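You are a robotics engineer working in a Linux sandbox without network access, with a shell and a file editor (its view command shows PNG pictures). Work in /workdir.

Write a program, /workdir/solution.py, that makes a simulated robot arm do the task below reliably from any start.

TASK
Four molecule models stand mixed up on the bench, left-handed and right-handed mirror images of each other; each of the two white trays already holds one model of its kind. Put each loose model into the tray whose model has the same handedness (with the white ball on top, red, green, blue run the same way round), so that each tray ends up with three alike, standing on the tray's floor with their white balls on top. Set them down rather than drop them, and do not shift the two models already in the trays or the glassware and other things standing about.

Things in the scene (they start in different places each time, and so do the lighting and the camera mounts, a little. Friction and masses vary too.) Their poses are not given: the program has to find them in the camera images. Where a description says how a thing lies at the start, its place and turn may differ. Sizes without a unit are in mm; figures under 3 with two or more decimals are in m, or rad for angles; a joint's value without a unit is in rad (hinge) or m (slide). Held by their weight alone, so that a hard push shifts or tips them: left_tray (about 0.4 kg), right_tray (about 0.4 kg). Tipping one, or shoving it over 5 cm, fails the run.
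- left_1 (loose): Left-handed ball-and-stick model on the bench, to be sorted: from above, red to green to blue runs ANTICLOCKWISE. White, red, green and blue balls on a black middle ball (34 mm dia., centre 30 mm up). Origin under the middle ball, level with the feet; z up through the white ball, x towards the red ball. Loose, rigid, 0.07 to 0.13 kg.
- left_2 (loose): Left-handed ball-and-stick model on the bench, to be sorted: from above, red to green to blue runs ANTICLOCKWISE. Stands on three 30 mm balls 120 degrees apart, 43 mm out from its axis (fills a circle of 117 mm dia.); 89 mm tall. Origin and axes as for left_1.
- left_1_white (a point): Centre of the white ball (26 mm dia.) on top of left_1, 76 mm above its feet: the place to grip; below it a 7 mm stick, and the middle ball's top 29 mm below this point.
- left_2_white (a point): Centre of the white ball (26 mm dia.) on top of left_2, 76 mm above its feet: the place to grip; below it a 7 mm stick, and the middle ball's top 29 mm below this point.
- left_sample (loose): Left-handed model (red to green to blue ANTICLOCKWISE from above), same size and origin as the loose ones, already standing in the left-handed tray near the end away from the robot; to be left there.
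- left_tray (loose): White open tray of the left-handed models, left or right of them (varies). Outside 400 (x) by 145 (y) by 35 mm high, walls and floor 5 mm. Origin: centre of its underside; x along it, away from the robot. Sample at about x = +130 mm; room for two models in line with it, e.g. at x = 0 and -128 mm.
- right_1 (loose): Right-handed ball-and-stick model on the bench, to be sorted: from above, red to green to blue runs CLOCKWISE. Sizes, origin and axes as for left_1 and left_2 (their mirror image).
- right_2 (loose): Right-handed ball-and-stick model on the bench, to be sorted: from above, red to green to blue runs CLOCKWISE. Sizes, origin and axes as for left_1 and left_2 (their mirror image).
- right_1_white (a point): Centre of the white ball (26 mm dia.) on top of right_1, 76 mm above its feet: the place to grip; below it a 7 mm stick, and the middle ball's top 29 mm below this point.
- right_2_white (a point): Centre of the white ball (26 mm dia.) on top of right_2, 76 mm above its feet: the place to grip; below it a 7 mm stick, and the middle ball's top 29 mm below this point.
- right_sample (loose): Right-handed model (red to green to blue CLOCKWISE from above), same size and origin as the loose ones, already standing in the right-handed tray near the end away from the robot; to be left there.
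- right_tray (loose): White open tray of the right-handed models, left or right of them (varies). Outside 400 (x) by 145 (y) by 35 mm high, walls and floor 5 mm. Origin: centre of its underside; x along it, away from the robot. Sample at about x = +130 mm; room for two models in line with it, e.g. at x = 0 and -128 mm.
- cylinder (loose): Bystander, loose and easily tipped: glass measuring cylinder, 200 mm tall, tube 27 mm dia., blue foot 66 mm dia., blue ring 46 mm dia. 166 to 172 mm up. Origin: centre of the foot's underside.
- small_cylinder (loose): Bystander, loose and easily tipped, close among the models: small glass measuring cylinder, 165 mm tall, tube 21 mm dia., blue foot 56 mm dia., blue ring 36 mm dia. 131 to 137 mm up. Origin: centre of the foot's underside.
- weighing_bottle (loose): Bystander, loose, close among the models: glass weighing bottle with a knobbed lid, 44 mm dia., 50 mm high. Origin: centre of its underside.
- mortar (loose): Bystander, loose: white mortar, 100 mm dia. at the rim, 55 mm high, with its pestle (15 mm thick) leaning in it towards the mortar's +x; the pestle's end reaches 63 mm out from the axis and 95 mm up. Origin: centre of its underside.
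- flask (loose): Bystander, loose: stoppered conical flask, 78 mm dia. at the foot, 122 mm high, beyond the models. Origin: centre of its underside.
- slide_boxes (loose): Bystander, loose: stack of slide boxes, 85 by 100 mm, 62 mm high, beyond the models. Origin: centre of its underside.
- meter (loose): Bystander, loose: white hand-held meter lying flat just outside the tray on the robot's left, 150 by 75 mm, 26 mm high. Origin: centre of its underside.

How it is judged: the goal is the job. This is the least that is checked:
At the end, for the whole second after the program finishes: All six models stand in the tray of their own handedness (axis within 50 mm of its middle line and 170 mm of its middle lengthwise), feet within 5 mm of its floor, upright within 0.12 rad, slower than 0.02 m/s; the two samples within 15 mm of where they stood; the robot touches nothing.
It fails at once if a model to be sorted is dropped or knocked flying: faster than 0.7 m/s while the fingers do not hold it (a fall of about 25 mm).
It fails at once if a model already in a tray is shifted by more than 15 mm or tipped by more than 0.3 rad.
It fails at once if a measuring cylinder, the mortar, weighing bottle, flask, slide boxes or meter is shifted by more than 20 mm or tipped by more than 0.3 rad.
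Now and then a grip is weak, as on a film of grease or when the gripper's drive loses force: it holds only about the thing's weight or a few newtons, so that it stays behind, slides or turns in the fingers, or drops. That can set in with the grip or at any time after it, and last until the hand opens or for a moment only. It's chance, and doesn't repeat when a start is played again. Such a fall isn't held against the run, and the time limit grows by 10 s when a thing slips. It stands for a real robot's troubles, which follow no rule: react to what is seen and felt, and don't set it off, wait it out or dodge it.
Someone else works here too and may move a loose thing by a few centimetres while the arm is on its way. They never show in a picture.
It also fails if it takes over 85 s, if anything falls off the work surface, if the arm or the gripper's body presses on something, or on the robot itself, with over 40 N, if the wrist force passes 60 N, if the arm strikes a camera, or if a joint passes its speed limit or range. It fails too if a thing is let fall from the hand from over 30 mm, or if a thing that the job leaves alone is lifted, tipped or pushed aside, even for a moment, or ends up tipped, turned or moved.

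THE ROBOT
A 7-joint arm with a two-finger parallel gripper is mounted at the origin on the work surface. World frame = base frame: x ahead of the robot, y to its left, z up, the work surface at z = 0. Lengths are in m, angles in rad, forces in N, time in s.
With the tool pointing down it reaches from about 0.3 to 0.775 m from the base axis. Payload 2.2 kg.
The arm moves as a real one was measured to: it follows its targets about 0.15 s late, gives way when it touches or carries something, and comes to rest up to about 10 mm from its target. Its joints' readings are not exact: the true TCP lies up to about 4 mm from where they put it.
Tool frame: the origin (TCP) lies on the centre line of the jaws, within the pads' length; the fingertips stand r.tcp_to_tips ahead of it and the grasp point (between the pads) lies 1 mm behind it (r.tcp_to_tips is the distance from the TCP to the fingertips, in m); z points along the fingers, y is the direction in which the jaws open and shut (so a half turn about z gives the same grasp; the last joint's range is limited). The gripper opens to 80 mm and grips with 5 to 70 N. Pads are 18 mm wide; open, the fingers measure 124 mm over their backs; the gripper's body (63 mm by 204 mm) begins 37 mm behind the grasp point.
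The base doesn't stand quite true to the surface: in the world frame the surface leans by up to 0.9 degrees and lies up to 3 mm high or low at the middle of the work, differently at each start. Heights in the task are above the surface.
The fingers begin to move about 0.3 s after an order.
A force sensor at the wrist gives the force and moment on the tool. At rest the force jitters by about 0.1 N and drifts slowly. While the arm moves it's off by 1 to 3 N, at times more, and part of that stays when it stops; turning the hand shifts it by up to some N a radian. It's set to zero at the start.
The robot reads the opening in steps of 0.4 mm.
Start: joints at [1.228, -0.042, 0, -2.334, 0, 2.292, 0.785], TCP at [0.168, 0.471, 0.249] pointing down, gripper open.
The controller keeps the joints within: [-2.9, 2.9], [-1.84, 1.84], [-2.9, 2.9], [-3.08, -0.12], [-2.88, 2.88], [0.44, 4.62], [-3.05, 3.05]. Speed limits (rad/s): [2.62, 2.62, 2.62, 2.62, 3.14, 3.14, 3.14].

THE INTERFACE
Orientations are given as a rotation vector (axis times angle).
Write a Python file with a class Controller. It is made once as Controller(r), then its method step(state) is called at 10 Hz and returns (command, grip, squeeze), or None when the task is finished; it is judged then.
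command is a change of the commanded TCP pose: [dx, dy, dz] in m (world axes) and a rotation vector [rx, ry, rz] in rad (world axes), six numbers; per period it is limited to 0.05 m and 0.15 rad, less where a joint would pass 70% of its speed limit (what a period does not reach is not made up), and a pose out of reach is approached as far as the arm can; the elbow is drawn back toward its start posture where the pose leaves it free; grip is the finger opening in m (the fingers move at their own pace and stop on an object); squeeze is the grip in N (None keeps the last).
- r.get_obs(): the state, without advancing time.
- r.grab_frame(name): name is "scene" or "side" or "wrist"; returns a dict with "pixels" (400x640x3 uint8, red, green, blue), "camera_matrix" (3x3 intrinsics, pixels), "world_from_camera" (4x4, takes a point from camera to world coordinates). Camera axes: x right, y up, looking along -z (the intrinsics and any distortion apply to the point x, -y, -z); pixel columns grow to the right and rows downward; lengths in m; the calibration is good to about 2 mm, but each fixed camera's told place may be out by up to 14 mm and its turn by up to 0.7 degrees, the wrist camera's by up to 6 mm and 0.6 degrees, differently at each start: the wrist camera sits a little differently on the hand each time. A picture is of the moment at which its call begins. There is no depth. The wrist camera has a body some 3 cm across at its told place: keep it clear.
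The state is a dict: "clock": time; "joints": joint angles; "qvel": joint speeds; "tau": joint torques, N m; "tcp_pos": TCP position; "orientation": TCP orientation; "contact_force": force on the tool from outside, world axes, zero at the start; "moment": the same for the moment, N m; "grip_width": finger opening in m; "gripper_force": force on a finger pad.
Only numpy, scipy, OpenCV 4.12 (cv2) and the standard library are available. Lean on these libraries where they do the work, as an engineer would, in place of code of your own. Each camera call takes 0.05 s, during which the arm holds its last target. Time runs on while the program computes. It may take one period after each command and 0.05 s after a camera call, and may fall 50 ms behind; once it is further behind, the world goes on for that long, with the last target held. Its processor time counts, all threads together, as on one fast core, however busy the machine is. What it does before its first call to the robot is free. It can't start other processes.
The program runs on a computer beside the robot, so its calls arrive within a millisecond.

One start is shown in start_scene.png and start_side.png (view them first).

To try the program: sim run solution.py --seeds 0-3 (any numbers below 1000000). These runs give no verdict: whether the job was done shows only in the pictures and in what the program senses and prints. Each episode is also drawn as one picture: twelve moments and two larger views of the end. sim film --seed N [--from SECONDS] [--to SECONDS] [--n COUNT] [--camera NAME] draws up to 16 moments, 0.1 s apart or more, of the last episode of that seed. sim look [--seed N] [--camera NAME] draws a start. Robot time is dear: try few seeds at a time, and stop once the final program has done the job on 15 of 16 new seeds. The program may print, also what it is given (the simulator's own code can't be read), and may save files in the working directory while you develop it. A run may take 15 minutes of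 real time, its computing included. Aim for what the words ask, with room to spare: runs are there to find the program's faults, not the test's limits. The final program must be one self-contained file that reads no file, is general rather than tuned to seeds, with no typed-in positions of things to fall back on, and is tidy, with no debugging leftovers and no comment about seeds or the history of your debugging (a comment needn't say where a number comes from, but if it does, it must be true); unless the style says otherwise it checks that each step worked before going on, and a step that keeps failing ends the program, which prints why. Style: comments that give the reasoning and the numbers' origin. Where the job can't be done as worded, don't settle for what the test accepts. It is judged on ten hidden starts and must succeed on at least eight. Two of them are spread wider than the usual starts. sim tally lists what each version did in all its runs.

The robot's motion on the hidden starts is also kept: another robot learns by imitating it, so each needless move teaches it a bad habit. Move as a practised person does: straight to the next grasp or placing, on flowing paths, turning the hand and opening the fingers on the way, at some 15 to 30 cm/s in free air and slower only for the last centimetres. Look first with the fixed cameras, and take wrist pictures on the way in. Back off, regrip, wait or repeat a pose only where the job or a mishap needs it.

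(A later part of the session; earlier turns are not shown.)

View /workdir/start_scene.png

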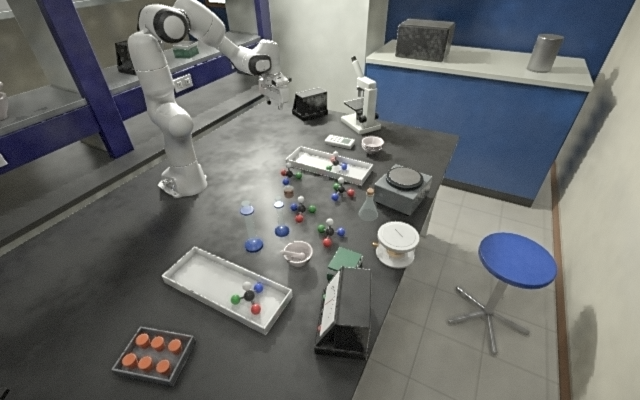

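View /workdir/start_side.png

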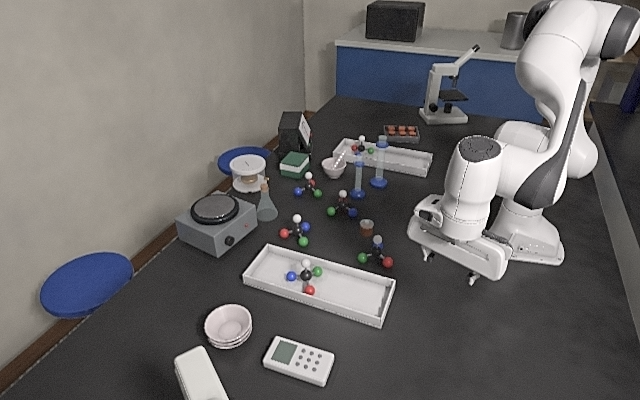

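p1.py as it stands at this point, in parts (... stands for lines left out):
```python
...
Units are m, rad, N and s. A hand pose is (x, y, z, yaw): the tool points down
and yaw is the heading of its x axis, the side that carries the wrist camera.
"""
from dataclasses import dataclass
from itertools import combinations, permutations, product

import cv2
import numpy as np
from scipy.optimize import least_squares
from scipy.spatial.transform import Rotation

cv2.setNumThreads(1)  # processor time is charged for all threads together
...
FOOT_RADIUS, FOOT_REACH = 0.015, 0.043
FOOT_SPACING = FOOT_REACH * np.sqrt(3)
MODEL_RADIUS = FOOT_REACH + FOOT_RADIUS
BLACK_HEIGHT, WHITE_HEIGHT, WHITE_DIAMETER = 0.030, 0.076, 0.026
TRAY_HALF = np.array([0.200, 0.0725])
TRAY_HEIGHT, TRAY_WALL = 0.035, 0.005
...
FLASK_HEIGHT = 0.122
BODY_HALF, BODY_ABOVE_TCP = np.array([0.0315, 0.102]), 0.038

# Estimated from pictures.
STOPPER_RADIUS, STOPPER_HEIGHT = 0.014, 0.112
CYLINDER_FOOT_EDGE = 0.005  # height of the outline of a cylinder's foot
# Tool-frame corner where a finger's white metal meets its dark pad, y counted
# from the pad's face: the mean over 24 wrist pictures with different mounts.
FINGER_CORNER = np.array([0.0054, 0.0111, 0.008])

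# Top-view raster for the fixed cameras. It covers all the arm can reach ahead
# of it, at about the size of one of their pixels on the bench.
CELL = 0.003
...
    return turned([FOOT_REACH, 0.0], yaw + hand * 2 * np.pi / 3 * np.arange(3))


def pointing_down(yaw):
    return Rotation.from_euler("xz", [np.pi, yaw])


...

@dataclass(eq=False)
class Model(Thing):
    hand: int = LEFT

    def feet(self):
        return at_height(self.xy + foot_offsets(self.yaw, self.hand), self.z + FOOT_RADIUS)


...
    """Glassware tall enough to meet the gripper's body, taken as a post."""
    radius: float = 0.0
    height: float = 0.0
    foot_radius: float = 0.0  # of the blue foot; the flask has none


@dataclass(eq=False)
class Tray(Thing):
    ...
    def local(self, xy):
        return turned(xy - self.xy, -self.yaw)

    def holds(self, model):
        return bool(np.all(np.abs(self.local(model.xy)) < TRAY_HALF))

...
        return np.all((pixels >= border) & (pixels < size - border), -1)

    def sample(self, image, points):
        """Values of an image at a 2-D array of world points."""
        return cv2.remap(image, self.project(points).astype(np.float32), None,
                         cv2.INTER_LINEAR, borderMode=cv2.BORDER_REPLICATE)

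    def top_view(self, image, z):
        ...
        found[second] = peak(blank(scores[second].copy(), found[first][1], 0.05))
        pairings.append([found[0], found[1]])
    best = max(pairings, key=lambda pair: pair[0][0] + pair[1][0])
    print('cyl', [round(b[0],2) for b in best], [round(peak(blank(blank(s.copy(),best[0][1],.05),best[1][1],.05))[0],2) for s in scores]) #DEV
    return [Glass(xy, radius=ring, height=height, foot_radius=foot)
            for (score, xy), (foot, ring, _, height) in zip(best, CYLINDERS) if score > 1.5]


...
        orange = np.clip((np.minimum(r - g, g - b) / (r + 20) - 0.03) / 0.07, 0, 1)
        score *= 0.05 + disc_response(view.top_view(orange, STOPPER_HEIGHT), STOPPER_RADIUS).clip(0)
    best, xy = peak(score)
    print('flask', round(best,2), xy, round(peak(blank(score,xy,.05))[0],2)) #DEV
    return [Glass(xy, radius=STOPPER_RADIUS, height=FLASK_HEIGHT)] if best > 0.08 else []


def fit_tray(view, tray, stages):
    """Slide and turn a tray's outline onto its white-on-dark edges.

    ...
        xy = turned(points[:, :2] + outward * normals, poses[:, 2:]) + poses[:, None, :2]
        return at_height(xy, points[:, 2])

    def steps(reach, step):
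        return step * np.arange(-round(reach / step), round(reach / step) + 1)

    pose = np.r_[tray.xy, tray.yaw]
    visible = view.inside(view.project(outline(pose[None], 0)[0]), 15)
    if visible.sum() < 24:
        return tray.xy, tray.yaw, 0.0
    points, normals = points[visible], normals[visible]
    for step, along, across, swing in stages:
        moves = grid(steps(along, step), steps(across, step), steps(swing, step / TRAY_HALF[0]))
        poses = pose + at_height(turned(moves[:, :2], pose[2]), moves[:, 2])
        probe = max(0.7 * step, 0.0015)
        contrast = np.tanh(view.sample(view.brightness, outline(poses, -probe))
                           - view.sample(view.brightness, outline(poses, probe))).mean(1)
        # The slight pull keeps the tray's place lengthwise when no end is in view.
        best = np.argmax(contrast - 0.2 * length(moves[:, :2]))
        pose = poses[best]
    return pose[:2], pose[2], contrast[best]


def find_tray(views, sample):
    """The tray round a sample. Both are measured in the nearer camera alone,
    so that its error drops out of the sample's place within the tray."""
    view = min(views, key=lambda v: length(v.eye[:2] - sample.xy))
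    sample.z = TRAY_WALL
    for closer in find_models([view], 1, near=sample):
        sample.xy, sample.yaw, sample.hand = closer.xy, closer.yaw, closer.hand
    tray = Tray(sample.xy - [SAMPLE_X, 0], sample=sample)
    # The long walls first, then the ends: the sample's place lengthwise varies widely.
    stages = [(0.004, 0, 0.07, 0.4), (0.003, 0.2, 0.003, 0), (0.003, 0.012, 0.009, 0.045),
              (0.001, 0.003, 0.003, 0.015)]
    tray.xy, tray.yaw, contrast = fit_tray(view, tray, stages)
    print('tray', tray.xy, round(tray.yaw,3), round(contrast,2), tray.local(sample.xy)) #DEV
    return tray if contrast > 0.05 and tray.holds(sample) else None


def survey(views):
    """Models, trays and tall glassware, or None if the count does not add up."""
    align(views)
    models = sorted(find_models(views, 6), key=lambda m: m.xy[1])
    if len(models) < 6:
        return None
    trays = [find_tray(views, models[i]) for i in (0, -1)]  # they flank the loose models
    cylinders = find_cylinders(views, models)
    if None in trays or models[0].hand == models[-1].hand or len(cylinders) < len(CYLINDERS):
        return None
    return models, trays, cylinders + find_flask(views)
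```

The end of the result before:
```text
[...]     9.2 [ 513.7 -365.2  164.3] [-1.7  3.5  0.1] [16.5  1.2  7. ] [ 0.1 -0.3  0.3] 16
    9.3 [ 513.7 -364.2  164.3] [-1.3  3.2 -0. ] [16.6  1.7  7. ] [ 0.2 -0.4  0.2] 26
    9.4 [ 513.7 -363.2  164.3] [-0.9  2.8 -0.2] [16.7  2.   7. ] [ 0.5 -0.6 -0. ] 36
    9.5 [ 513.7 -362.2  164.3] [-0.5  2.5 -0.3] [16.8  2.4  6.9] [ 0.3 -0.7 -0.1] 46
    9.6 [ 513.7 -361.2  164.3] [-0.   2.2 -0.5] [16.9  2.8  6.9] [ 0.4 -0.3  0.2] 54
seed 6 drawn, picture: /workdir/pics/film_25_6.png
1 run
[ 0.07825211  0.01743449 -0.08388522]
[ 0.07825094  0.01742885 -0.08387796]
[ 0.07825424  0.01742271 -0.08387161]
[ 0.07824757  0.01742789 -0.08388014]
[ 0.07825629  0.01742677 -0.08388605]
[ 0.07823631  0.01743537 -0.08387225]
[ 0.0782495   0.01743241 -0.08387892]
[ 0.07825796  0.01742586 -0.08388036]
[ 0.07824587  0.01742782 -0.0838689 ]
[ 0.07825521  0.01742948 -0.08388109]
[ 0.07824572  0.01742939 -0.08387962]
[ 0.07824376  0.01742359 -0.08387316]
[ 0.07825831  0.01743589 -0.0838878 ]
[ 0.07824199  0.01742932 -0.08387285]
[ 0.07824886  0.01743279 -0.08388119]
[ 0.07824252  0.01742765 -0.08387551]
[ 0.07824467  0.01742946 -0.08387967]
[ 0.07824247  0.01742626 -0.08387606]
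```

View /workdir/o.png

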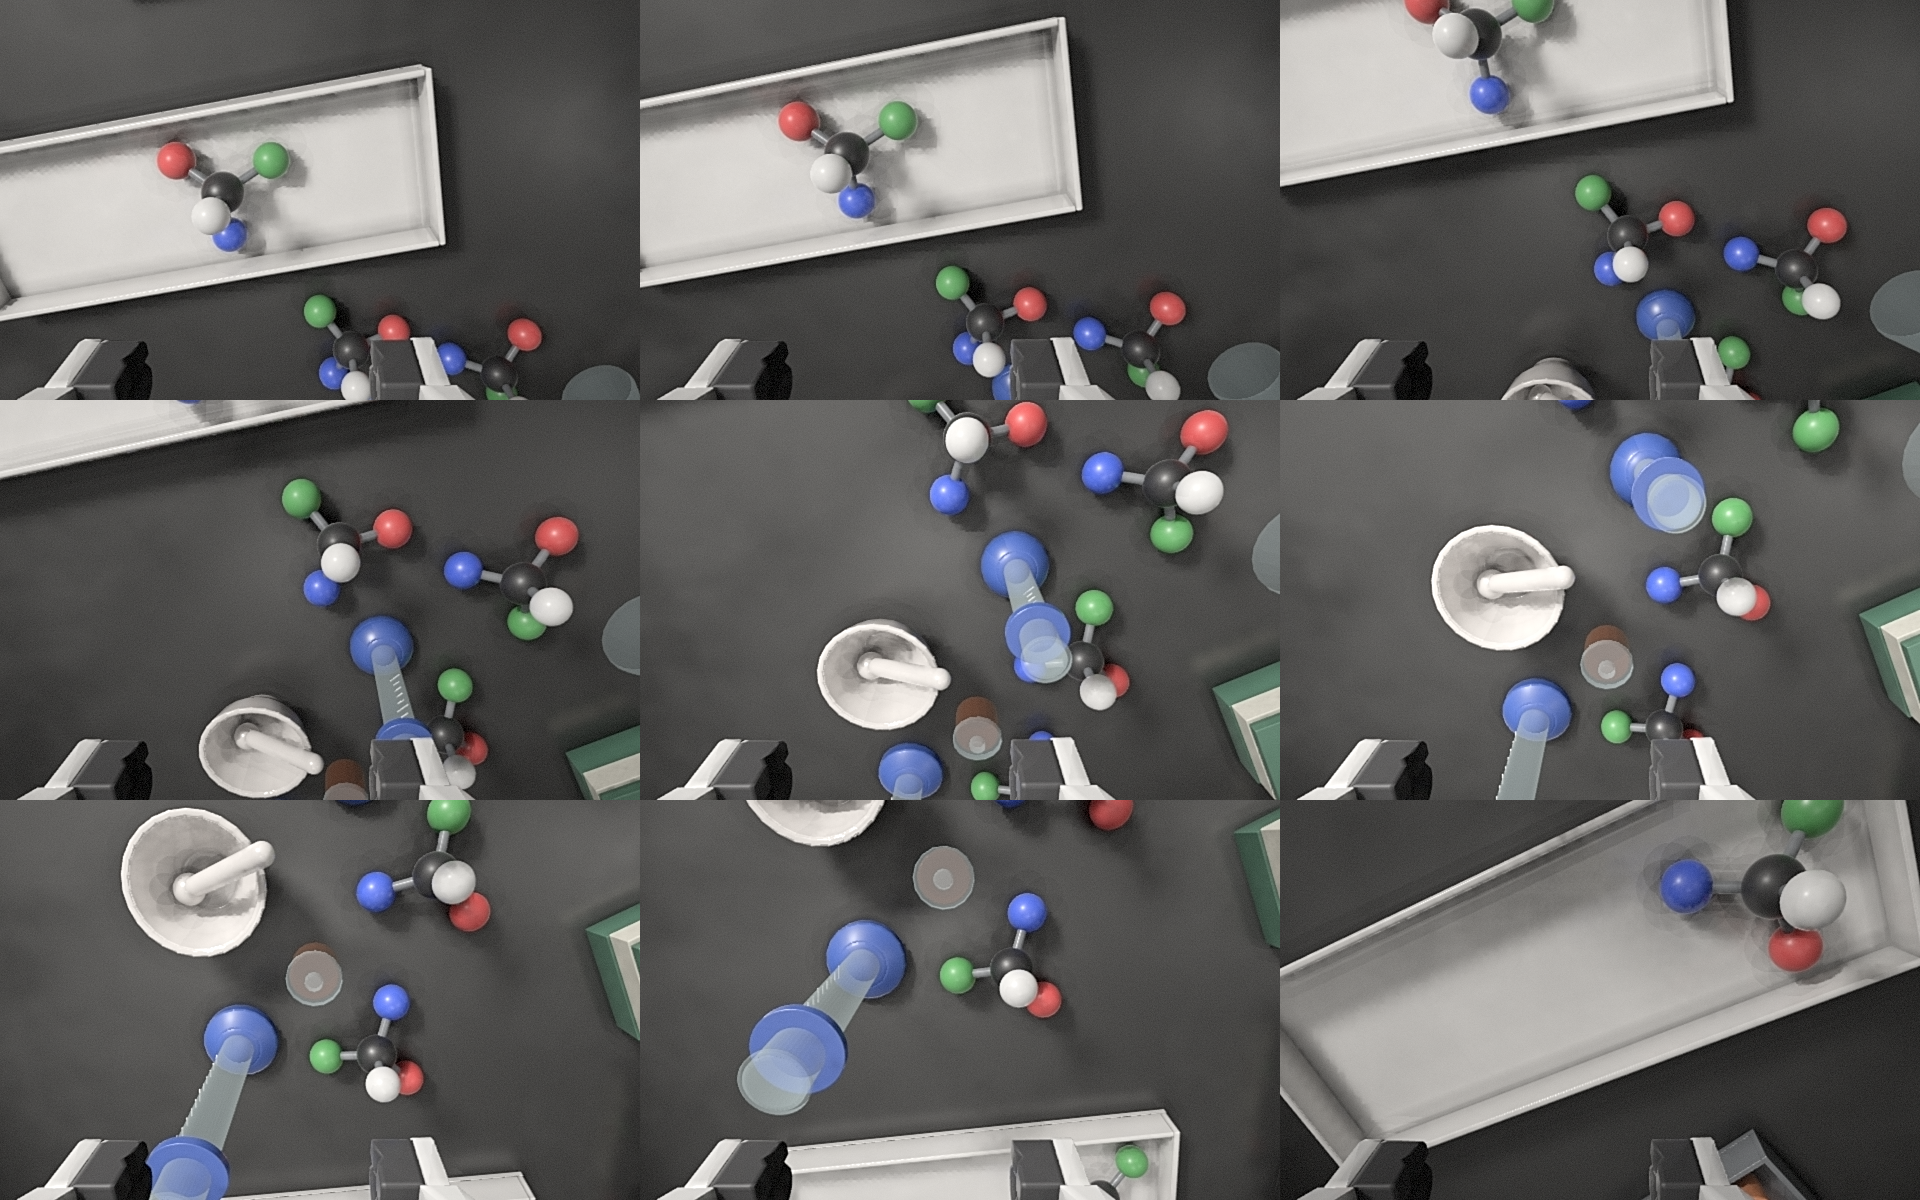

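```bash
cd /workdir; python3 - <<'E'
s=open('p1.py').read()
a=s.index('def fit_tray'); b=s.index('def find_tray')
s=s[:a]+'''def steps(reach, step):
    return step * np.arange(-round(reach / step), round(reach / step) + 1)


def tray_outline(tray, eye):
    """Points (tray frame) and outward normals of the edges that show white on dark."""
    points, normals = [], []
    for axis, sign in product((0, 1), (-1, 1)):
        normal = sign * np.eye(2)[axis]
        # Where a wall's outer face shows, its foot and its rim share the contrast.
        face_shows = tray.local(eye[:2]) @ normal > TRAY_HALF[axis]
        heights = (0.0, TRAY_HEIGHT) if face_shows else (TRAY_HEIGHT,)
        for s, z in product(np.linspace(-0.92, 0.92, 30 if axis else 12), heights):
            points.append([*(normal + s * np.eye(2)[1 - axis]) * TRAY_HALF, z])
            normals.append(normal)
    return np.array(points), np.array(normals)


def fit_tray(view, tray, stages):
    """Slide and turn a tray's outline onto its edges in a picture.

    Each stage searches a grid: (step, reach lengthwise, reach across, swing).
    Returns the moved tray and the number of outline points that found an edge
    on the worse of the two long walls.
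    """
    for step, along, across, swing in stages:
        points, normals = tray_outline(tray, view.eye)
        moves = grid(steps(along, step), steps(across, step), steps(swing, step / TRAY_HALF[0]))
        # Only a shift across an edge shows, so each point is scanned along its normal.
        shifts = turned(points[:, :2], moves[:, 2:]) + moves[:, None, :2] - points[:, :2]
        cells = np.round((shifts * normals).sum(-1) / step).astype(int)
        n, probe = np.abs(cells).max(), max(0.7 * step, 0.0015)
        scans = []
        for outward in (-probe, probe):
            xy = points[:, None, :2] + normals[:, None] * (steps(n * step, step)[:, None] + outward)
            scans.append(view.sample(view.brightness,
                                     at_height(tray.world(xy), tray.z + points[:, 2:])))
        edges = np.nan_to_num(np.tanh(scans[0] - scans[1]))[np.arange(len(points)), cells]
        # A centimetre's move must gain half an edge point, else noise would move the tray.
        best = np.argmax(edges.sum(1) - 0.5 * np.minimum(length(moves[:, :2]) / 0.01, 3))
        tray = replace(tray, xy=tray.world(moves[best, :2]), yaw=tray.yaw + moves[best, 2])
    return tray, min(np.sum(edges[best][normals[:, 1] == side] > 0.15) for side in (-1, 1))


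'''+s[b:]
s=s.replace("import dataclass","import dataclass, replace")
s=s.replace('''    tray.xy, tray.yaw, contrast = fit_tray(view, tray, stages)
''','''    tray, support = fit_tray(view, tray, stages)
''').replace("round(contrast,2)","support").replace("contrast > 0.05","support >= 10")
s=s.replace('''    def holds(''','''    def world(self, xy):
        return self.xy + turned(xy, self.yaw)

    def holds(''')
s=s.replace('world points."""','world points; NaN outside it."""').replace("borderMode=cv2.BORDER_REPLICATE","borderValue=np.nan")
open('p1.py','w').write(s)
E
python3 ts.py 0 24 | grep -e tray -e FAIL | paste - -
cat > p2.py <<'E'

# ------------------------------------------------------------ wrist camera

def wrist_mount_error(frame, state):
    """The shift, in its own axes, that makes the wrist camera see the
    fingertips where they are. It cancels the mount's error at the grasp point."""
    view = View(frame)
    tool = Rotation.from_rotvec(state["orientation"])
    window = 45  # pixels: 6 mm and 0.6 degrees at the fingertips, with room

    def pixels(points):
        return view.project(state["tcp_pos"] + tool.apply(points))

    def contrast(points, towards_white):
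        """Brightness step across an edge, for every shift within the window."""
        light, dark = (np.mean([cv2.getRectSubPix(view.brightness, (2 * window + 1,) * 2, tuple(uv))
                                for uv in pixels(points + sign * np.array(towards_white))], 0)
                       for sign in (1, -1))
        return (light - dark).clip(0)

    corners, found = [], []
    for side in (-1, 1):
        corner = (FINGER_CORNER + [0, state["grip_width"] / 2, 0]) * [1, side, 1]
        seam = corner - np.outer(np.linspace(0.001, 0.012, 8), [0, 0, 1])
        tip = corner + np.outer(np.linspace(0.001, 0.004, 4), [0, side, 0])
        score = contrast(seam, [0, side * 0.001, 0]) * contrast(tip, [0, 0, -0.00075])
        corners.append(state["tcp_pos"] + tool.apply(corner))
        found.append(pixels(corner) + cv2.minMaxLoc(score)[3] - window)
    # 400 pixels per m weighs a 2.5 mm shift like one pixel of misfit.
    fit = least_squares(lambda shift: np.r_[
        (view.project(np.array(corners) - view.R @ shift) - found).ravel(), 400 * shift], np.zeros(3))
    return fit.x if np.abs(fit.fun).max() < 6 else np.zeros(3)


def fit_circle(points, tolerance, smallest, largest):
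    """The circle that follows most of a blob's outline, by consensus over triples
    of points. Returns centre, radius and the points on it, or None."""
    n = len(points)
    triples = (grid(np.arange(16) / 16, [0.06, 0.12, 0.22]) @ [[1, 1, 1], [0, 1, 2]] * n).astype(int) % n
    terms, squares = at_height(2 * points, 1.0), (points ** 2).sum(1)
    circles = (np.linalg.pinv(terms[triples]) @ squares[triples][..., None])[..., 0]
    radii = np.sqrt(np.abs(circles[:, 2] + (circles[:, :2] ** 2).sum(1)))
    on = np.abs(cdist(circles[:, :2], points) - radii[:, None]) < tolerance
    on = on & ((radii > smallest) & (radii < largest))[:, None]
    on = on[np.argmax(on.sum(1))]
    for _ in range(2):
        if on.sum() < 20:
            return None
        centre = np.linalg.lstsq(terms[on], squares[on], rcond=None)[0][:2]
        radius = length(points[on] - centre).mean()
        on = np.abs(length(points - centre) - radius) < tolerance
    # Less than about half a circle does not fix its centre.
    sectors = np.unique(np.floor(heading(points[on] - centre) / np.radians(15)))
    return (centre, radius, on) if len(sectors) >= 12 else None


def outlines(view, colour):
    """Rays to the outline of each blob of a colour."""
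    mask = (view.colour[colour] > 0.14).astype(np.uint8)
    for contour in cv2.findContours(mask, cv2.RETR_EXTERNAL, cv2.CHAIN_APPROX_NONE)[0]:
        pixels = contour[:, 0].astype(float)
        if len(pixels) < 40:
            continue
        # A contour runs through the last pixels inside, half a pixel within the edge.
        tangent = np.roll(pixels, -2, 0) - np.roll(pixels, 2, 0)
        edge = pixels + turned([0.5, 0], heading(tangent) + np.pi / 2)
        edge = edge[view.inside(pixels, 2)]
        if len(edge) >= 30:
            yield view.rays(edge)


@dataclass(eq=False)
class Ball:
    colour: int
    ray: np.ndarray
    distance: float  # from its apparent size, so only good to a few per cent


def find_balls(view):
    """Coloured balls, including half-hidden ones and blue ones merged with a cylinder."""
    balls = []
    for colour in (RED, GREEN, BLUE):
        for rays in outlines(view, colour):
            while len(rays) >= 30:
                # A sphere's outline is a circle on the plane square to the line of sight.
                ahead = unit(rays.mean(0))
                across = unit(np.cross(ahead, view.R[:, 1]))
                basis = np.array([across, np.cross(ahead, across), ahead])
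                local = rays @ basis.T
                circle = fit_circle(local[:, :2] / local[:, 2:], 1.1 / view.K[0, 0],
                                    FOOT_RADIUS / 0.7, FOOT_RADIUS / 0.1)
                if circle is None:
                    break
                centre, _, on = circle
                ray = unit(np.r_[centre, 1] @ basis)
                balls.append(Ball(colour, ray, FOOT_RADIUS / length(np.cross(rays[on], ray)).mean()))
                rays = rays[~on]
    return balls


def upright_fits(view, balls, hand, z):
    """Every way in which two or three balls can be the feet of an upright model
    standing near height z, as (model, balls used). Three also give the height."""
    level = z + FOOT_RADIUS
    balls = [b for b in balls if abs(b.distance * b.ray[2] / (level - view.eye[2]) - 1) < 0.15]
    for group in chain(combinations(balls, 3), combinations(balls, 2)):
        colours = [b.colour for b in group]
        if len(set(colours)) < len(group):
            continue
        # As complex numbers: hits = centre + factor * pattern.
        hits = view.on_plane(np.array([b.ray for b in group]), level) @ [1, 1j]
        pattern = foot_offsets(0.0, hand)[colours] @ [1, 1j]
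        spread = pattern - pattern.mean()
        factor = np.vdot(spread, hits) / np.vdot(spread, spread)
        centre = hits.mean() - factor * pattern.mean()
        if abs(abs(factor) - 1) < 0.07 and np.abs(centre + factor * pattern - hits).max() < 0.002:
            rise = (view.eye[2] - level) * (1 - 1 / abs(factor))
            yield Model(np.array([centre.real, centre.imag]), np.angle(factor), z + rise,
                        hand=hand), group


class Bench:
    """The map: first as surveyed, then kept up to date from wrist pictures."""

    def __init__(self, models, trays, glass):
        self.models, self.trays, self.glass = models, trays, glass
        self.surveyed = {thing: thing.xy for thing in models + trays + glass}
        self.survey_errors = []
        self.heights = {}  # model -> (weight, x, y, bench height) at its closest sighting

    def tray_for(self, model):
        return min(self.trays, key=lambda tray: tray.sample.hand != model.hand)

    def height(self, xy):
        """Height of the bench: a plane through the sighted models, held
        towards level by the stated 3 mm and 0.9 degrees."""
        middle = np.mean([tray.xy for tray in self.trays], 0)
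        rows = [[1 / 0.004, 0, 0, 0], [0, 1 / 0.01, 0, 0], [0, 0, 1 / 0.01, 0]]
        rows += [weight * np.r_[1, site - middle, z] for weight, site, z in self.heights.values()]
        rows = np.array(rows)
        return np.linalg.lstsq(rows[:, :3], rows[:, 3], rcond=None)[0] @ np.r_[1, xy - middle]

    def floor(self, model):
        """Height of what a model would stand on at its place."""
        return self.height(model.xy) + TRAY_WALL * any(t.holds(model) for t in self.trays)

    def is_sorted(self, model):
        feet = self.tray_for(model).local(model.feet()[:, :2])
        return (np.all(np.abs(feet) < TRAY_HALF - TRAY_WALL - FOOT_RADIUS + 0.006)
                and abs(model.z - self.floor(model)) < 0.012)

    def first_sight(self, thing, xy):
        """Things not yet seen close up share the survey's error in those that were."""
        if not thing.seen:
            thing.seen = True
            self.survey_errors.append(xy - self.surveyed[thing])
            for other, surveyed in self.surveyed.items():
                tray = next((t for t in self.trays if other in (t, t.sample)), None)
                if other.seen:
                    continue
                other.xy = surveyed + np.median(self.survey_errors, 0)
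                # A tray and its sample were surveyed together.
                for partner in (tray, tray.sample) if tray else ():
                    if partner.seen:
                        now = xy if partner is thing else partner.xy
                        other.xy = surveyed + now - self.surveyed[partner]

    def update(self, view, target, held):
        """Take in a wrist picture. Returns the balls that belong to no known model."""
        spare = self.update_models(view, target, held)
        self.update_cylinders(view)
        self.update_trays(view)
        return spare

    def update_models(self, view, target, held):
        balls = find_balls(view)
        missing = []
        for model in self.models:
            model.unseen_for += 1
            gate = 0.012 if model.seen else 0.030
            fits = [(fit, used) for fit, used in upright_fits(view, balls, model.hand, model.z)
                    if length(fit.feet()[:, :2] - model.feet()[:, :2]).max() < gate]
            if fits:
                balls = self.accept(view, model, *fits[0], balls, model is held)
            else:
                missing.append(model)
        # A single ball showing where it should is no sign that anything has moved.
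        for model in missing:
            if model is not target:
                balls = [b for b in balls
                         if length(np.cross(model.feet()[b.colour] - view.eye, b.ray)) > 0.012]
        for model in missing:
            # Moved by someone, or misread by the survey. Two balls will do for
            # the target, since from close by the third is often hidden.
            hands = (model.hand,) if model.hand_checked else (LEFT, RIGHT)
            enough = 2 if model is target and model.hand_checked else 3
            fits = [(fit, used) for hand in hands
                    for fit, used in upright_fits(view, balls, hand, model.z)
                    if len(used) >= enough and length(fit.xy - model.xy) < 0.08]
            if fits and model is not held:
                balls = self.accept(view, model, *fits[0], balls, False)
        return balls

    def accept(self, view, model, fit, used, balls, held):
        """Move a model to where it was seen. Returns the remaining balls."""
        self.first_sight(model, fit.xy)
        drop = view.eye[2] - model.z - FOOT_RADIUS
        rise = 0.0
        if len(used) == 3:
            model.hand_checked = True
            # The error of a height from apparent size grows with the square of the range.
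            weight = 1 / (0.03 * (drop ** 2 + length(fit.xy - view.eye[:2]) ** 2))
            rise = (fit.z - model.z) * min(0.6, 0.001 * weight)
            if not held and weight > self.heights.get(model, [0])[0]:
                in_tray = any(tray.holds(fit) for tray in self.trays)
                self.heights[model] = weight, fit.xy, model.z + rise - TRAY_WALL * in_tray
        model.xy = fit.xy + (view.eye[:2] - fit.xy) * rise / drop
        model.yaw, model.z, model.unseen_for = fit.yaw, model.z + rise, 0
        model.n = len(used) #DEV
        return [b for b in balls if b not in used]

    def update_cylinders(self, view):
        blobs = list(outlines(view, BLUE))
        for glass in self.glass:
            for rays in blobs if glass.foot_radius else ():
                points = view.on_plane(rays, self.height(glass.xy) + CYLINDER_FOOT_EDGE) - glass.xy
                points = points[length(points) < glass.foot_radius + 0.06]
                circle = len(points) >= 60 and fit_circle(
                    points, 0.001, glass.foot_radius - 0.003, glass.foot_radius + 0.003)
                if not circle or abs(circle[1] - glass.foot_radius) > 0.002:
                    continue
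                xy = glass.xy + circle[0]
                # Seen from above, a ring can look just as big as a foot.
                rings = [view.on_plane(np.r_[g.xy, g.ring_height] - view.eye, 0.0)
                         for g in self.glass if g.foot_radius]
                if length(xy - glass.xy) < min(0.06, 0.5 * length(xy - rings).min()):
                    self.first_sight(glass, xy)
                    glass.xy = xy
                    break

    def update_trays(self, view):
        for tray in self.trays:
            # From low down too little of the outline is in the picture.
            if view.eye[2] < 0.21 or np.any(np.abs(tray.local(view.eye[:2])) > TRAY_HALF + 0.2):
                continue
            tray.z = self.height(tray.xy)
            stages = [(0.003, 0, 0.05, 0.06), (0.002, 0.04, 0.002, 0), (0.001, 0.002, 0.003, 0.02)]
            fit, support = fit_tray(view, tray, stages)
            if support >= 10:
                self.first_sight(tray, fit.xy)
                tray.xy, tray.yaw = fit.xy, fit.yaw
            tray.n = support #DEV


# ---------------------------------------------------------------- planning

def glass_gap(poses, glass, camera, carrying):
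    """Least distance from the hand and its load to any tall glassware, per pose."""
    gap = np.full(poses.shape[:-1], np.inf)
    for post in glass:
        # The post in tool axes; the tool points down, which mirrors y.
        p = turned(post.xy - poses[..., :2], -poses[..., 3]) * [1, -1]
        over = poses[..., 2] - post.height
        outside = np.abs(p) - BODY_HALF
        mount = camera[:2] * np.clip(p @ camera[:2] / (camera[:2] @ camera[:2]), 0, 1)[..., None]
        # Each part: distance from the post's axis, height of its underside over the TCP.
        parts = [(length(outside.clip(0)), BODY_ABOVE_TCP),
                 (length(p - mount) - CAMERA_RADIUS, -camera[2] - CAMERA_RADIUS),
                 (length(p) - WRIST_RADIUS, WRIST_ABOVE_TCP),
                 (length(p) - MODEL_RADIUS, -WHITE_HEIGHT) if carrying
                 else (length((np.abs(p) - FINGERS_HALF).clip(0)), -FINGER_CORNER[2])]
        for distance, underside in parts:
            gap = np.minimum(gap, np.maximum(distance - post.radius, over + underside))
    return gap


def yaw_allowed(poses):
    """Joint 7 stands at about 0.785 + bearing - yaw; keep it 0.35 inside its range."""
    return np.abs(0.785 + heading(poses[..., :2]) - poses[..., 3]) < 2.7


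def ease(t, duration):
    """Progress from 0 to 1 at an even pace, with a half-cosine speed ramp at each end."""
    ramp = min(RAMP_TIME, duration / 2)

    def run_up(t):
        u = np.clip(t, 0, ramp)
        return (u - ramp / np.pi * np.sin(np.pi * u / ramp)) / 2 + np.maximum(t - ramp, 0)
    return (run_up(t) - run_up(t - duration + ramp)) / (duration - ramp)


def move_time(at_full_speed):
    """Duration of an eased move that would take the given time without ramps."""
    if at_full_speed > RAMP_TIME:
        return at_full_speed + RAMP_TIME
    return max(2 * np.sqrt(at_full_speed * RAMP_TIME), TICK)


def descent(drop):
    """Times and heights above the goal for a descent that slows to a creep."""
    heights, dt = [max(drop, 0.0)], TICK / 3
    while heights[-1] > 0:
        speed = min(LIFT_SPEED * min(1, len(heights) * dt / RAMP_TIME), CREEP + 3.2 * heights[-1])
        heights.append(max(heights[-1] - speed * dt, 0.0))
    return dt * np.arange(len(heights)), np.array(heights)


def plan_path(start, goal, gap_of, carrying, floor):
    """The quickest safe path, one pose per tick, or None.

    A rise, a level sweep (straight or bowed) and a descent are overlapped in
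    time as far as the clearances allow, which rounds the corners between them.
    """
    funnel = FUNNEL_LOADED if carrying else FUNNEL_EMPTY
    chord = goal[:2] - start[:2]
    end_gaps = gap_of(np.array([start, goal])) - 0.003
    lowest = floor + WHITE_HEIGHT + (CARRY_LIFT if carrying else EMPTY_LIFT)
    best, best_cost = None, np.inf
    for extra, bow in product((0, 0.025, 0.05, 0.08, 0.115), (0, .04, -.04, .08, -.08, .13, -.13)):
        top = max(lowest + extra, start[2], goal[2])
        rise_time = move_time((top - start[2]) / LIFT_SPEED)
        sweep_time = move_time(max(np.hypot(length(chord), 2.3 * bow) / SPEED,
                                   np.abs(goal[3:] - start[3:]).max() / TURN_SPEED))
        times, heights = descent(top - goal[2])
        # One row per choice of when the sweep and the descent begin.
        delay, overlap = grid(np.linspace(0, rise_time, 9), np.linspace(0, 0.8 * times[-1], 7)).T
        down = np.maximum(delay + sweep_time - overlap, 0.7 * rise_time)
        # Height costs a little extra: a model that slips has further to fall.
        cost = down + times[-1] + 3 * extra
        keep = cost < best_cost
        if abs(bow) > 0.4 * length(chord) or not keep.any():
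            continue
        delay, down, cost = delay[keep, None], down[keep, None], cost[keep]
        t = np.arange(1, 2 * np.ceil((down.max() + times[-1]) / TICK) + 1) * TICK / 2
        s = ease(t - delay, sweep_time)[..., None]
        poses = start + s * (goal - start)
        poses[..., :2] += 4 * s * (1 - s) * turned([0, bow], heading(chord))
        poses[..., 2] = (goal[2] + np.interp(t - down, times, heights)
                         - (top - start[2]) * (1 - ease(t, rise_time)))
        away = [length(poses[..., :2] - end[:2]) for end in (start, goal)]
        leeway = np.interp(poses[..., 2] - floor - WHITE_HEIGHT, *funnel, right=np.inf)
        # Close to an end no more room can be asked for than there is at that end.
        wanted = np.minimum(GLASS_ROOM, np.minimum(*(g + 0.2 * d for g, d in zip(end_gaps, away))))
        reach, end_reach = length(poses[..., :2]), length(np.array([start[:2], goal[:2]]))
        safe = np.all((np.minimum(*away) <= leeway) & (gap_of(poses) >= wanted)
                      & (reach > min(REACH[0], *end_reach) - 0.005)
                      & (reach < max(REACH[1], *end_reach) + 0.005), 1)
        if safe.any():
            i = np.argmin(np.where(safe, cost, np.inf))
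            ticks = int(np.ceil((down[i, 0] + times[-1]) / TICK))
            best, best_cost = poses[i, 1::2][:ticks], cost[i]
    return best


def discs(spots):
    """Plan view of models at spots (x, y, yaw): three feet and the middle ball."""
    offsets = np.vstack([foot_offsets(0.0, LEFT), [0, 0]])
    return spots[:, None, :2] + turned(offsets, spots[:, 2:])


def spacing(spots, others):
    """Gap between models at each spot (rows) and at each other spot (columns)."""
    a, b = discs(spots), discs(others)
    # Axes 62 mm apart just let an open finger pass the neighbour's white ball.
    gap = cdist(a[:, 3], b[:, 3]) - 0.062
    radii = [FOOT_RADIUS] * 3 + [BLACK_RADIUS]
    for i, j in product(range(4), repeat=2):
        np.minimum(gap, cdist(a[:, i], b[:, j]) - (radii[i] + radii[j]), out=gap)
    return gap


def tray_room(spots, occupied):
    """Gaps (ends, sides, other models) round a model at each spot of a tray."""
    walls = TRAY_HALF - TRAY_WALL - FOOT_RADIUS - np.abs(discs(spots)).max(1)
    return np.column_stack([walls, spacing(spots, occupied).min(1)])


def free_spots(occupied, turns, one_more):
    """Spots in a tray and the room at each. If one more model is to come, also
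    the best spot left for it, and the room is then the lesser of the two."""
    spots = grid(steps(0.15, 0.005), steps(0.015, 0.005), turns)
    room = tray_room(spots, occupied).min(1)
    spots, room = spots[room > 0.002], room[room > 0.002]
    if not one_more or not len(spots):
        return spots, room, None
    # The other model is least in the way at either end of the free stretch.
    ends = set()
    for turn, least in product(turns, (0.006, 0.010, 0.014, 0.018)):
        fitting = np.flatnonzero((spots[:, 2] == turn) & (room >= min(least, room.max())))
        ends.update(fitting[:1], fitting[-1:])
    ends = sorted(ends)
    left = np.minimum(spacing(spots, spots[ends]), room[ends])
    return spots, np.minimum(room, left.max(1)), spots[ends][left.argmax(1)]

E
cat > p3.py <<'E'

# ----------------------------------------------------------------- control

class Mishap(Exception):
    """A step did not work; the model has to be found and taken again."""


class GiveUp(Exception):
    """The job cannot be finished."""


class Controller:
    """The job is written as generators that yield one command per tick."""

    def __init__(self, r):
        self.robot = r
        self.state = None
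        self.bench = None
        self.camera = None  # the wrist camera's place in the tool frame
        self.mount_error = np.zeros(3)
        self.sent = []  # the last three poses asked for, newest last
        self.grip, self.squeeze = OPENING, SQUEEZE
        self.target = None  # the model being fetched or carried
        self.in_hand = None  # its origin in the tool frame and its yaw less the hand's
        self.view, self.spare_balls = None, []
        self.script = self.run()

    def step(self, state):
        self.state = state
        return next(self.script, None)

    # -- sensing and moving

    def tool(self):
        return Rotation.from_rotvec(self.state["orientation"])

    def hand_yaw(self):
        return heading(self.tool().apply([1, 0, 0]))

    def gap(self, poses):
        return glass_gap(poses, self.bench.glass, self.camera, self.in_hand is not None)

    def note_hold(self):
        model = self.target
        origin = self.tool().inv().apply(np.r_[model.xy, model.z] - self.state["tcp_pos"])
        self.in_hand = origin, model.yaw - self.hand_yaw()

    def look(self):
        """Take a wrist picture into the map."""
        view = self.view = View(self.robot.grab_frame("wrist"), self.mount_error)
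        # The fingers and a held model must not be taken for a tray's edges.
        tips = view.project(self.state["tcp_pos"] + self.tool().apply(FINGER_CORNER))
        view.brightness[int(tips[1]) - 20:] = np.nan
        held = self.target if self.in_hand else None
        if held:
            origin = self.state["tcp_pos"] + self.tool().apply(self.in_hand[0])
            held.xy, held.z, held.yaw = origin[:2], origin[2], self.hand_yaw() + self.in_hand[1]
            for ball in (*held.feet(), origin + [0, 0, BLACK_HEIGHT]):
                radius = view.K[0, 0] * 1.3 * BLACK_RADIUS / length(ball - view.eye)
                cv2.circle(view.brightness, view.project(ball).astype(int), int(radius), np.nan, -1)
        self.spare_balls = self.bench.update(view, self.target, held)
        if held:
            self.note_hold()

    def tick(self, pose, gain=FEEDBACK):
        """Command the next pose, then look. Friction holds the arm up to 10 mm off,
        so it is also pulled towards where its lag should have brought it by now."""
        due = self.sent[1] + (LAG / TICK - 1) * (self.sent[0] - self.sent[1])
        move = pose[:3] - self.sent[2][:3] + gain * (due[:3] - self.state["tcp_pos"]).clip(-0.02, 0.02)
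        turn = ((orientation(pose) * orientation(self.sent[2]).inv()).as_rotvec()
                + 0.7 * gain * (orientation(due) * self.tool().inv()).as_rotvec())
        self.sent = self.sent[1:] + [pose.copy()]
        yield np.r_[move, turn], self.grip, self.squeeze
        if self.in_hand and self.state["grip_width"] < WHITE_DIAMETER - 0.006:
            raise Mishap("it slipped out of the fingers")
        self.look()

    def travel(self, choose_goal, track_goal=None):
        """Move to the pose from choose_goal(), following track_goal(goal) as the
        pictures come in. Plans anew if the path cannot safely be bent to suit."""
        for _ in range(6):
            goal = choose_goal()
            path = plan_path(self.sent[2], goal, self.gap, self.in_hand is not None,
                             self.bench.height((self.sent[2][:2] + goal[:2]) / 2))
            if path is None:
                raise Mishap("there is no clear path")
            least_gap = min(0.5 * GLASS_ROOM, self.gap(path).min() - 0.005)
            print(f"{self.state['clock']:.2f} plan", goal, len(path), 'top', path[:,2].max().round(3), 'gap', self.gap(path).min().round(3)) #DEV
            while True:
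                yield from self.tick(path[0])
                path = path[1:]
                if not len(path):
                    return
                shift = track_goal(path[-1]) - path[-1] if track_goal else np.zeros_like(goal)
                # The shift is worked in before the fingers come down beside the ball.
                ticks = np.clip(np.sum(path[:, 2] > path[-1, 2] + 0.025), 1, 5)
                path = path + np.outer(np.minimum(np.arange(1, len(path) + 1) / ticks, 1), shift)
                if length(shift[:2]) > 0.012 * ticks or self.gap(path).min() < least_gap:
                    break
        raise Mishap("the goal keeps moving")

    def work_fingers(self, opening, done):
        self.grip = opening
        for _ in range(10):
            before = self.state["grip_width"]
            yield from self.tick(self.sent[2], gain=0.0)
            if done(before, self.state["grip_width"]):
                return
        raise Mishap("the fingers do not respond")

    # -- picking

    def best_yaw(self, point):
        """The pose at a point that keeps clear of the glass with the least turning."""
        now = self.sent[2][3]
        poses = np.array([[*point, now + turn, 0.0] for turn in steps(5.5, 0.05)])
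        score = np.minimum(self.gap(poses), GLASS_ROOM) - 0.006 * np.abs(poses[:, 3] - now)
        return poses[np.argmax(np.where(yaw_allowed(poses), score, -np.inf))]

    def grasp_point(self):
        return np.r_[self.target.xy, self.target.z + WHITE_HEIGHT - GRASP_DEPTH]

    def pick(self):
        def track(goal):
            if self.target.unseen_for > 2 and 0.01 < self.sent[2][2] - goal[2] < 0.05 \
                    and length(self.sent[2][:2] - goal[:2]) < 0.02:
                raise Mishap("it is not where it was")
            return np.r_[self.grasp_point(), goal[3:]]

        yield from self.travel(lambda: self.best_yaw(self.grasp_point()), track)
        for _ in range(8):
            miss = self.grasp_point() - self.state["tcp_pos"]
            if length(miss[:2]) > 0.012:
                raise Mishap("it moved as the hand came down")
            # The fingers start 0.3 s late, by when the arm has come down the rest.
            if length(miss[:2]) < 0.003 and abs(miss[2]) < 0.010:
                break
            yield from self.tick(np.r_[self.grasp_point(), self.sent[2][3:]])
        self.grip = 0.0
        for _ in range(2):
            yield from self.tick(self.sent[2])
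        yield from self.work_fingers(0.0, lambda before, now: now < OPENING - 0.008 and before - now < 0.002)
        if abs(self.state["grip_width"] - WHITE_DIAMETER) > 0.004:
            raise Mishap("the fingers did not close on the white ball")
        self.note_hold()

    # -- placing

    def occupied(self, tray):
        return np.array([[*tray.local(m.xy), m.yaw - tray.yaw] for m in self.bench.models
                         if m is tray.sample or m is not self.target and tray.holds(m)])

    def poses_over(self, tray, xy, yaw):
        """Hand poses that hold the model just over the tray's floor at xy."""
        origin, xy = self.in_hand[0], tray.world(xy)
        z = self.bench.height(xy.mean(0)) + TRAY_WALL + origin[2] + TOUCH_ZONE
        return np.column_stack([at_height(xy - turned(origin[:2] * [1, -1], yaw), z), yaw, 0 * yaw])

    def place(self):
        model, tray = self.target, self.bench.tray_for(self.target)
        one_more = any(m.hand == model.hand and m is not model for m in self.unsorted())
        spot = reserved = None

        def choose():
            nonlocal spot, reserved
            now = self.sent[2][3]
            unturned = now + self.in_hand[1] - tray.yaw
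            spots, room, others = free_spots(
                self.occupied(tray), unturned + np.radians(np.arange(-60, 60, 10)), one_more)
            if not len(spots):
                raise GiveUp("there is no room left in the tray")
            # A third of a turn more or less gives the same footprint.
            poses = np.array([self.poses_over(tray, spots[:, :2], now + spots[:, 2] - unturned + third)
                              for third in np.radians([0, -120, 120])])
            score = (np.minimum(room, TRAY_ROOM) + 0.5 * np.minimum(self.gap(poses), GLASS_ROOM)
                     - 0.004 * np.abs(poses[..., 3] - now)
                     - 0.005 * length(poses[..., :2] - self.sent[2][:2]))
            third, i = np.unravel_index(np.argmax(np.where(yaw_allowed(poses), score, -np.inf)),
                                        score.shape)
            spot, reserved = spots[i, :2], others[[i]] if one_more else np.empty((0, 3))
            print('  spot', spots[i], room[i].round(4), reserved, self.occupied(tray)[:,0]) #DEV
            return poses[third, i]

        def track(goal):
            """Keep the model in the middle of its room as the tray is seen better."""
            nonlocal spot
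            shifts = grid(steps(0.004, 0.001), steps(0.003, 0.001))
            room = tray_room(at_height(spot + shifts, goal[3] + self.in_hand[1] - tray.yaw),
                             np.vstack([self.occupied(tray), reserved]))
            if self.sent[2][2] - goal[2] > TRAY_HEIGHT:
                crowding = (np.maximum(TRAY_ROOM + 0.005 - room, 0) ** 2).sum(1)
                spot = spot + shifts[np.argmin(crowding + 0.002 * length(shifts))]
            self.room = room[len(room)//2] #DEV
            return self.poses_over(tray, spot[None], goal[3:4])[0]

        yield from self.travel(choose, track)
        yield from self.touch_down()
        self.in_hand = None
        yield from self.work_fingers(OPENING, lambda before, now: now > WHITE_DIAMETER + 0.006)

    def touch_down(self):
        """Creep down until the floor takes the model."""
        base = self.state["contact_force"][2]
        for _ in range(round((TOUCH_ZONE + 0.02) / (CREEP * TICK))):
            yield from self.tick(self.sent[2] - [0, 0, CREEP * TICK, 0, 0])
            if self.state["contact_force"][2] - base > TOUCH_FORCE:
                return
        raise Mishap("no floor was felt")

    # -- the job

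    def unsorted(self):
        samples = [tray.sample for tray in self.bench.trays]
        return [m for m in self.bench.models if m not in samples and not self.bench.is_sorted(m)]

    def next_model(self):
        """The first model of the shortest round trip through all that are left."""
        def distance(order):
            stops = [self.sent[2][:2]]
            for model in order:
                stops += [model.xy, self.bench.tray_for(model).xy]
            legs = length(np.diff(stops, axis=0))
            # Short carries first: they clear the way for the long ones.
            return legs.sum() + 0.05 * legs[1]
        return min(permutations(self.unsorted()), key=distance)[0]

    def start_up(self):
        frame = self.robot.grab_frame("wrist")
        self.mount_error = wrist_mount_error(frame, self.state)
        self.camera = self.tool().inv().apply(
            np.asarray(frame["world_from_camera"])[:3, 3] - self.state["tcp_pos"])
        self.sent = [np.r_[self.state["tcp_pos"], self.hand_yaw(), 0.0]] * 3
        for _ in range(3):
            found = survey([View(self.robot.grab_frame(name)) for name in ("scene", "side")])
            if found:
                self.bench = Bench(*found)
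                return
        raise GiveUp("the fixed cameras do not show six models, two trays and two cylinders")

    def run(self):
        try:
            self.start_up()
            while self.unsorted():
                self.target = self.next_model()
                yield from self.pick()
                yield from self.place()
            start = self.sent[2]
            for t in np.arange(1, 6) * TICK:
                yield from self.tick(start + [0, 0, 0.07 * ease(t, 5 * TICK), 0, 0])
        except (GiveUp, Mishap) as reason:
            print("Stopped:", reason)
E
python3 - <<'E'
s=open('/workdir/p1.py').read()
s=s.replace("import combinations,","import chain, combinations,").replace("from scipy.spatial.transform","from scipy.spatial.distance import cdist\nfrom scipy.spatial.transform")
s=s.replace("BLACK_HEIGHT, WHITE_HEIGHT, WHITE_DIAMETER = 0.030, 0.076, 0.026","BLACK_HEIGHT, BLACK_RADIUS = 0.030, 0.017\nWHITE_HEIGHT, WHITE_DIAMETER = 0.076, 0.026")
s=s.replace("\n# Estimated from pictures.\n","CAMERA_RADIUS = 0.02  # a body 3 cm across, to its corners\n\n# Estimated from pictures.\nWRIST_RADIUS, WRIST_ABOVE_TCP = 0.05, 0.10\n")
s=s.replace("# Top-view raster",'''# Gripping. The opening leaves 13 mm either side of the white ball, yet keeps
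# the fingers (22 mm thick each) inside the circle that the model fills.
OPENING, SQUEEZE = 0.052, 30.0
FINGERS_HALF = np.array([0.011, OPENING / 2 + 0.022])
GRASP_DEPTH = 0.002  # TCP below the ball's centre: 1 mm to the grasp point, 1 mm for sliding
TOUCH_FORCE = 2.5  # above the sensor's wander at creeping speed
TOUCH_ZONE = 0.005  # the creep begins this far over the expected floor

# Motion. A tick is one control period plus one wrist picture.
TICK = 0.15
LAG = 0.175  # measured at this tick
FEEDBACK = 0.35  # share of the position error made up per tick; modest because of the lag
SPEED, LIFT_SPEED, CREEP, TURN_SPEED = 0.28, 0.24, 0.02, 0.9
RAMP_TIME = 0.4
REACH = (0.32, 0.75)  # a little inside the stated 0.3 to 0.775

# Clearances. The mortar, the bottle and the boxes are not mapped: nothing of
# theirs, nor a model, is higher than the pestle's 95 mm, and below that the
# hand only moves within a funnel over the place it leaves or makes for.
# A funnel is (lift above gripping height, leeway sideways); above it all is free.
FUNNEL_LOADED = ((0.0, 0.05, 0.09, 0.118), (0.002, 0.003, 0.010, 0.035))
FUNNEL_EMPTY = ((0.0, 0.025, 0.045, 0.06), (0.002, 0.003, 0.012, 0.035))
CARRY_LIFT = 0.13
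EMPTY_LIFT = 0.11  # high enough for the wrist camera to see the next model early
GLASS_ROOM = 0.035  # wanted round tall glassware; the arm strays up to 10 mm at speed
TRAY_ROOM = 0.018  # wanted round a model; the tray's width allows 15 to 20 mm

# Top-view raster''')
s=s.replace('''def pointing_down(yaw):
    return Rotation.from_euler("xz", [np.pi, yaw])''','''def orientation(pose):
    return Rotation.from_euler("xyz", [np.pi, pose[4], pose[3]])''')
s=s.replace("    hand: int = LEFT\n","    hand: int = LEFT\n    hand_checked: bool = False  # all three feet were seen in one wrist picture\n    unseen_for: int = 0  # wrist pictures since it was last seen\n")
s=s.replace("the flask has none\n","the flask has none\n    ring_height: float = 0.0\n").replace("foot_radius=foot)","foot_radius=foot, ring_height=ring_height)").replace("(foot, ring, _, height) in zip(best","(foot, ring, ring_height, height) in zip(best")
open('/workdir/p1.py','w').write(s)
E
cat > devtail.py <<'E'

import pickle,time
np.set_printoptions(precision=3,suppress=True,linewidth=200)
_C=Controller
class Controller(_C):
    def __init__(s,r):
        class Rr:
            def grab_frame(_,n):
                f=r.grab_frame(n); s.F.append((n,f,s.state)); return f
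        s.F=[];s.L=[]
        super().__init__(Rr())
    def step(s,st):
        t=time.process_time(); o=super().step(st); t=time.process_time()-t
        if not hasattr(s,'fh'):
            k=int(abs(s.F[1][1]['world_from_camera'][0,3])*1e7)%100000; print('KEY',k,s.mount_error*1e3)
            s.fh=open(f'/workdir/data/r_{k}.pkl','wb')
        b=s.bench
        pickle.dump(dict(F=s.F,st=st,sent=s.sent,cpu=t,o=o,in_hand=s.in_hand,room=getattr(s,'room',None),tgt=b.models.index(s.target) if s.target else -1,
           M=[dict(vars(m)) for m in b.models],G=[dict(vars(g)) for g in b.glass],T=[(*t.xy,t.yaw,t.z,getattr(t,'n',-1)) for t in b.trays]),s.fh); s.fh.flush(); s.F=[]
        if o is None:
            for m in b.models: print('END',m.hand,b.tray_for(m).local(m.xy),round(m.z-b.floor(m),4),m.unseen_for)
        return o
E
cat > go.sh <<'E'
cat p1.py p2.py p3.py | grep -v '#DEV' > solution.py
cat p1.py p2.py p3.py $2 devtail.py | grep -v -e "print('cyl" -e "print('flask" -e "print('tray" > dev.py
[ -n "$1" ] && sim run dev.py --seeds $1 | tee last.txt && awk '/^seed/{s=$2+0} /KEY/{system("mv data/r_"$2".pkl data/run"s".pkl")}' last.txt
E
cat > lg.py <<'E'
import pickle,sys,numpy as np
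np.set_printoptions(precision=1,suppress=True,linewidth=250)
def load(s):
    f=open(f'data/run{s}.pkl','rb');L=[]
    while 1:
        try:L.append(pickle.load(f))
        except Exception: return L
if __name__=='__main__':
  for l in load(sys.argv[1]):
    st=l['st']
    if not float(sys.argv[2])<=st['clock']<=float(sys.argv[3]): continue
    m=l['M'][l['tgt']]; T=np.array(l['T'][int(st['tcp_pos'][1]>0)])*[1e3,1e3,1e3,1e3,1]
    print(f"{st['clock']:.2f} c{l['cpu']*1e3:.0f}",st['tcp_pos']*1e3,(st['tcp_pos']-l['sent'][1][:3])*1e3,'F%.1f w%.1f'%(st['contact_force'][2],st['grip_width']*1e3),'m',np.r_[m['xy'],m['z']]*1e3,m.get('n'),m['unseen_for'],*(('H',l['in_hand'][0]*1e3,'T',T) if l['in_hand'] else ('G',np.round(np.ravel([g['xy'] for g in l['G'][:2]])*1e3))))
E
bash go.sh 6; python3 lg.py 6 0 22
```

```text
tray [ 0.654 -0.331] 0.24 0 [-0.093 -0.062]	tray [0.344 0.301] -0.02 0 [0.304 0.014]
0 FAIL	tray [ 0.289 -0.404] 0.365 2 [ 0.301 -0.093]
tray [0.323 0.348] 0.07 0 [ 0.305 -0.036]	1 FAIL
tray [ 0.496 -0.334] 0.33 1 [ 0.102 -0.107]	tray [0.302 0.406] -0.2 0 [0.299 0.011]
2 FAIL	tray [ 0.236 -0.441] 0.405 2 [ 0.298 -0.101]
tray [0.279 0.324] -0.02 0 [0.299 0.027]	3 FAIL
tray [ 0.41  -0.352] 0.325 4 [ 0.138 -0.074]	tray [0.227 0.426] 0.02 0 [0.329 0.026]
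4 FAIL	tray [ 0.621 -0.298] 0.315 0 [-0.085 -0.078]
tray [0.352 0.315] 0.07 0 [ 0.315 -0.004]	5 FAIL
tray [ 0.675 -0.291] 0.265 0 [-0.077 -0.066]	tray [0.209 0.42 ] -0.2 1 [0.234 0.013]
6 FAIL	tray [ 0.285 -0.407] 0.335 2 [ 0.285 -0.04 ]
tray [0.706 0.331] -0.025 0 [-0.068  0.015]	7 FAIL
tray [ 0.282 -0.458] -0.025 0 [0.291 0.021]	tray [0.313 0.312] 0.005 0 [0.266 0.025]
8 FAIL	tray [ 0.275 -0.379] 0.345 2 [ 0.29 -0.11]
tray [0.322 0.411] -0.055 0 [0.289 0.025]	9 FAIL
tray [ 0.314 -0.417] -0.02 0 [0.307 0.01 ]	tray [0.226 0.419] -0.125 1 [0.317 0.02 ]
10 FAIL	tray [ 0.238 -0.414] 0.3 2 [ 0.301 -0.068]
tray [0.262 0.353] 0.02 0 [0.32  0.024]	11 FAIL
tray [ 0.495 -0.267] -0.195 0 [ 0.189 -0.024]	tray [0.272 0.314] 0.045 0 [0.323 0.01 ]
12 FAIL	tray [ 0.277 -0.319] 0.0 0 [ 0.272 -0.014]
tray [0.276 0.311] -0.04 0 [0.323 0.023]	13 FAIL
tray [ 0.653 -0.274] 0.26 0 [-0.077 -0.109]	tray [0.322 0.282] -0.035 0 [0.292 0.028]
14 FAIL	tray [ 0.321 -0.391] 0.285 3 [ 0.239 -0.025]
tray [0.243 0.31 ] 0.035 0 [0.238 0.012]	15 FAIL
tray [ 0.504 -0.348] 0.375 1 [ 0.1   -0.097]	tray [0.353 0.32 ] -0.04 0 [0.312 0.037]
16 FAIL	tray [ 0.268 -0.378] 0.02 0 [0.254 0.019]
tray [0.231 0.327] -0.01 0 [0.324 0.021]	17 FAIL
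tray [ 0.316 -0.251] -0.03 0 [ 0.308 -0.007]	tray [0.353 0.304] 0.015 0 [0.307 0.012]
18 FAIL	tray [ 0.302 -0.399] -0.04 0 [0.328 0.019]
tray [0.65  0.379] 0.025 0 [-0.074  0.016]	19 FAIL
tray [ 0.42  -0.361] 0.32 2 [ 0.125 -0.063]	tray [0.307 0.405] 0.01 0 [0.294 0.027]
20 FAIL	tray [ 0.433 -0.337] 0.275 3 [ 0.125 -0.072]
tray [0.23  0.294] 0.095 0 [0.291 0.008]	21 FAIL
tray [ 0.215 -0.401] 0.285 0 [ 0.274 -0.094]	tray [0.235 0.362] 0.16 0 [0.334 0.023]
22 FAIL	tray [ 0.248 -0.422] 0.09 0 [ 0.304 -0.022]
tray [0.265 0.265] -0.05 0 [0.317 0.021]	23 FAIL
seed 6: stopped at 0.82 s: the program stopped with an error, or used up its computing time (0.82 s, 0.47 s of it while the program computed)
  peaks (forces smoothed over 0.04 s; joint_speed as a share of its limit): {'wrist_N': 0.03, 'joint_speed': 0.0}
  printed:
    Traceback (most recent call last):
      File "/workdir/dev.py", line 1047, in step
        M=[dict(vars(m)) for m in b.models],G=[dict(vars(g)) for g in b.glass],T=[(*t.xy,t.yaw,t.z,getattr(t,'n',-1)) for t in b.trays]),s.fh); s.fh.flush(); s.F=[]
                                  ^^^^^^^^
    AttributeError: 'NoneType' object has no attribute 'models'
    Stopped: the fixed cameras do not show six models, two trays and two cylinders
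    KEY 69780 [-2.315 -0.078  3.707]
1 run
```

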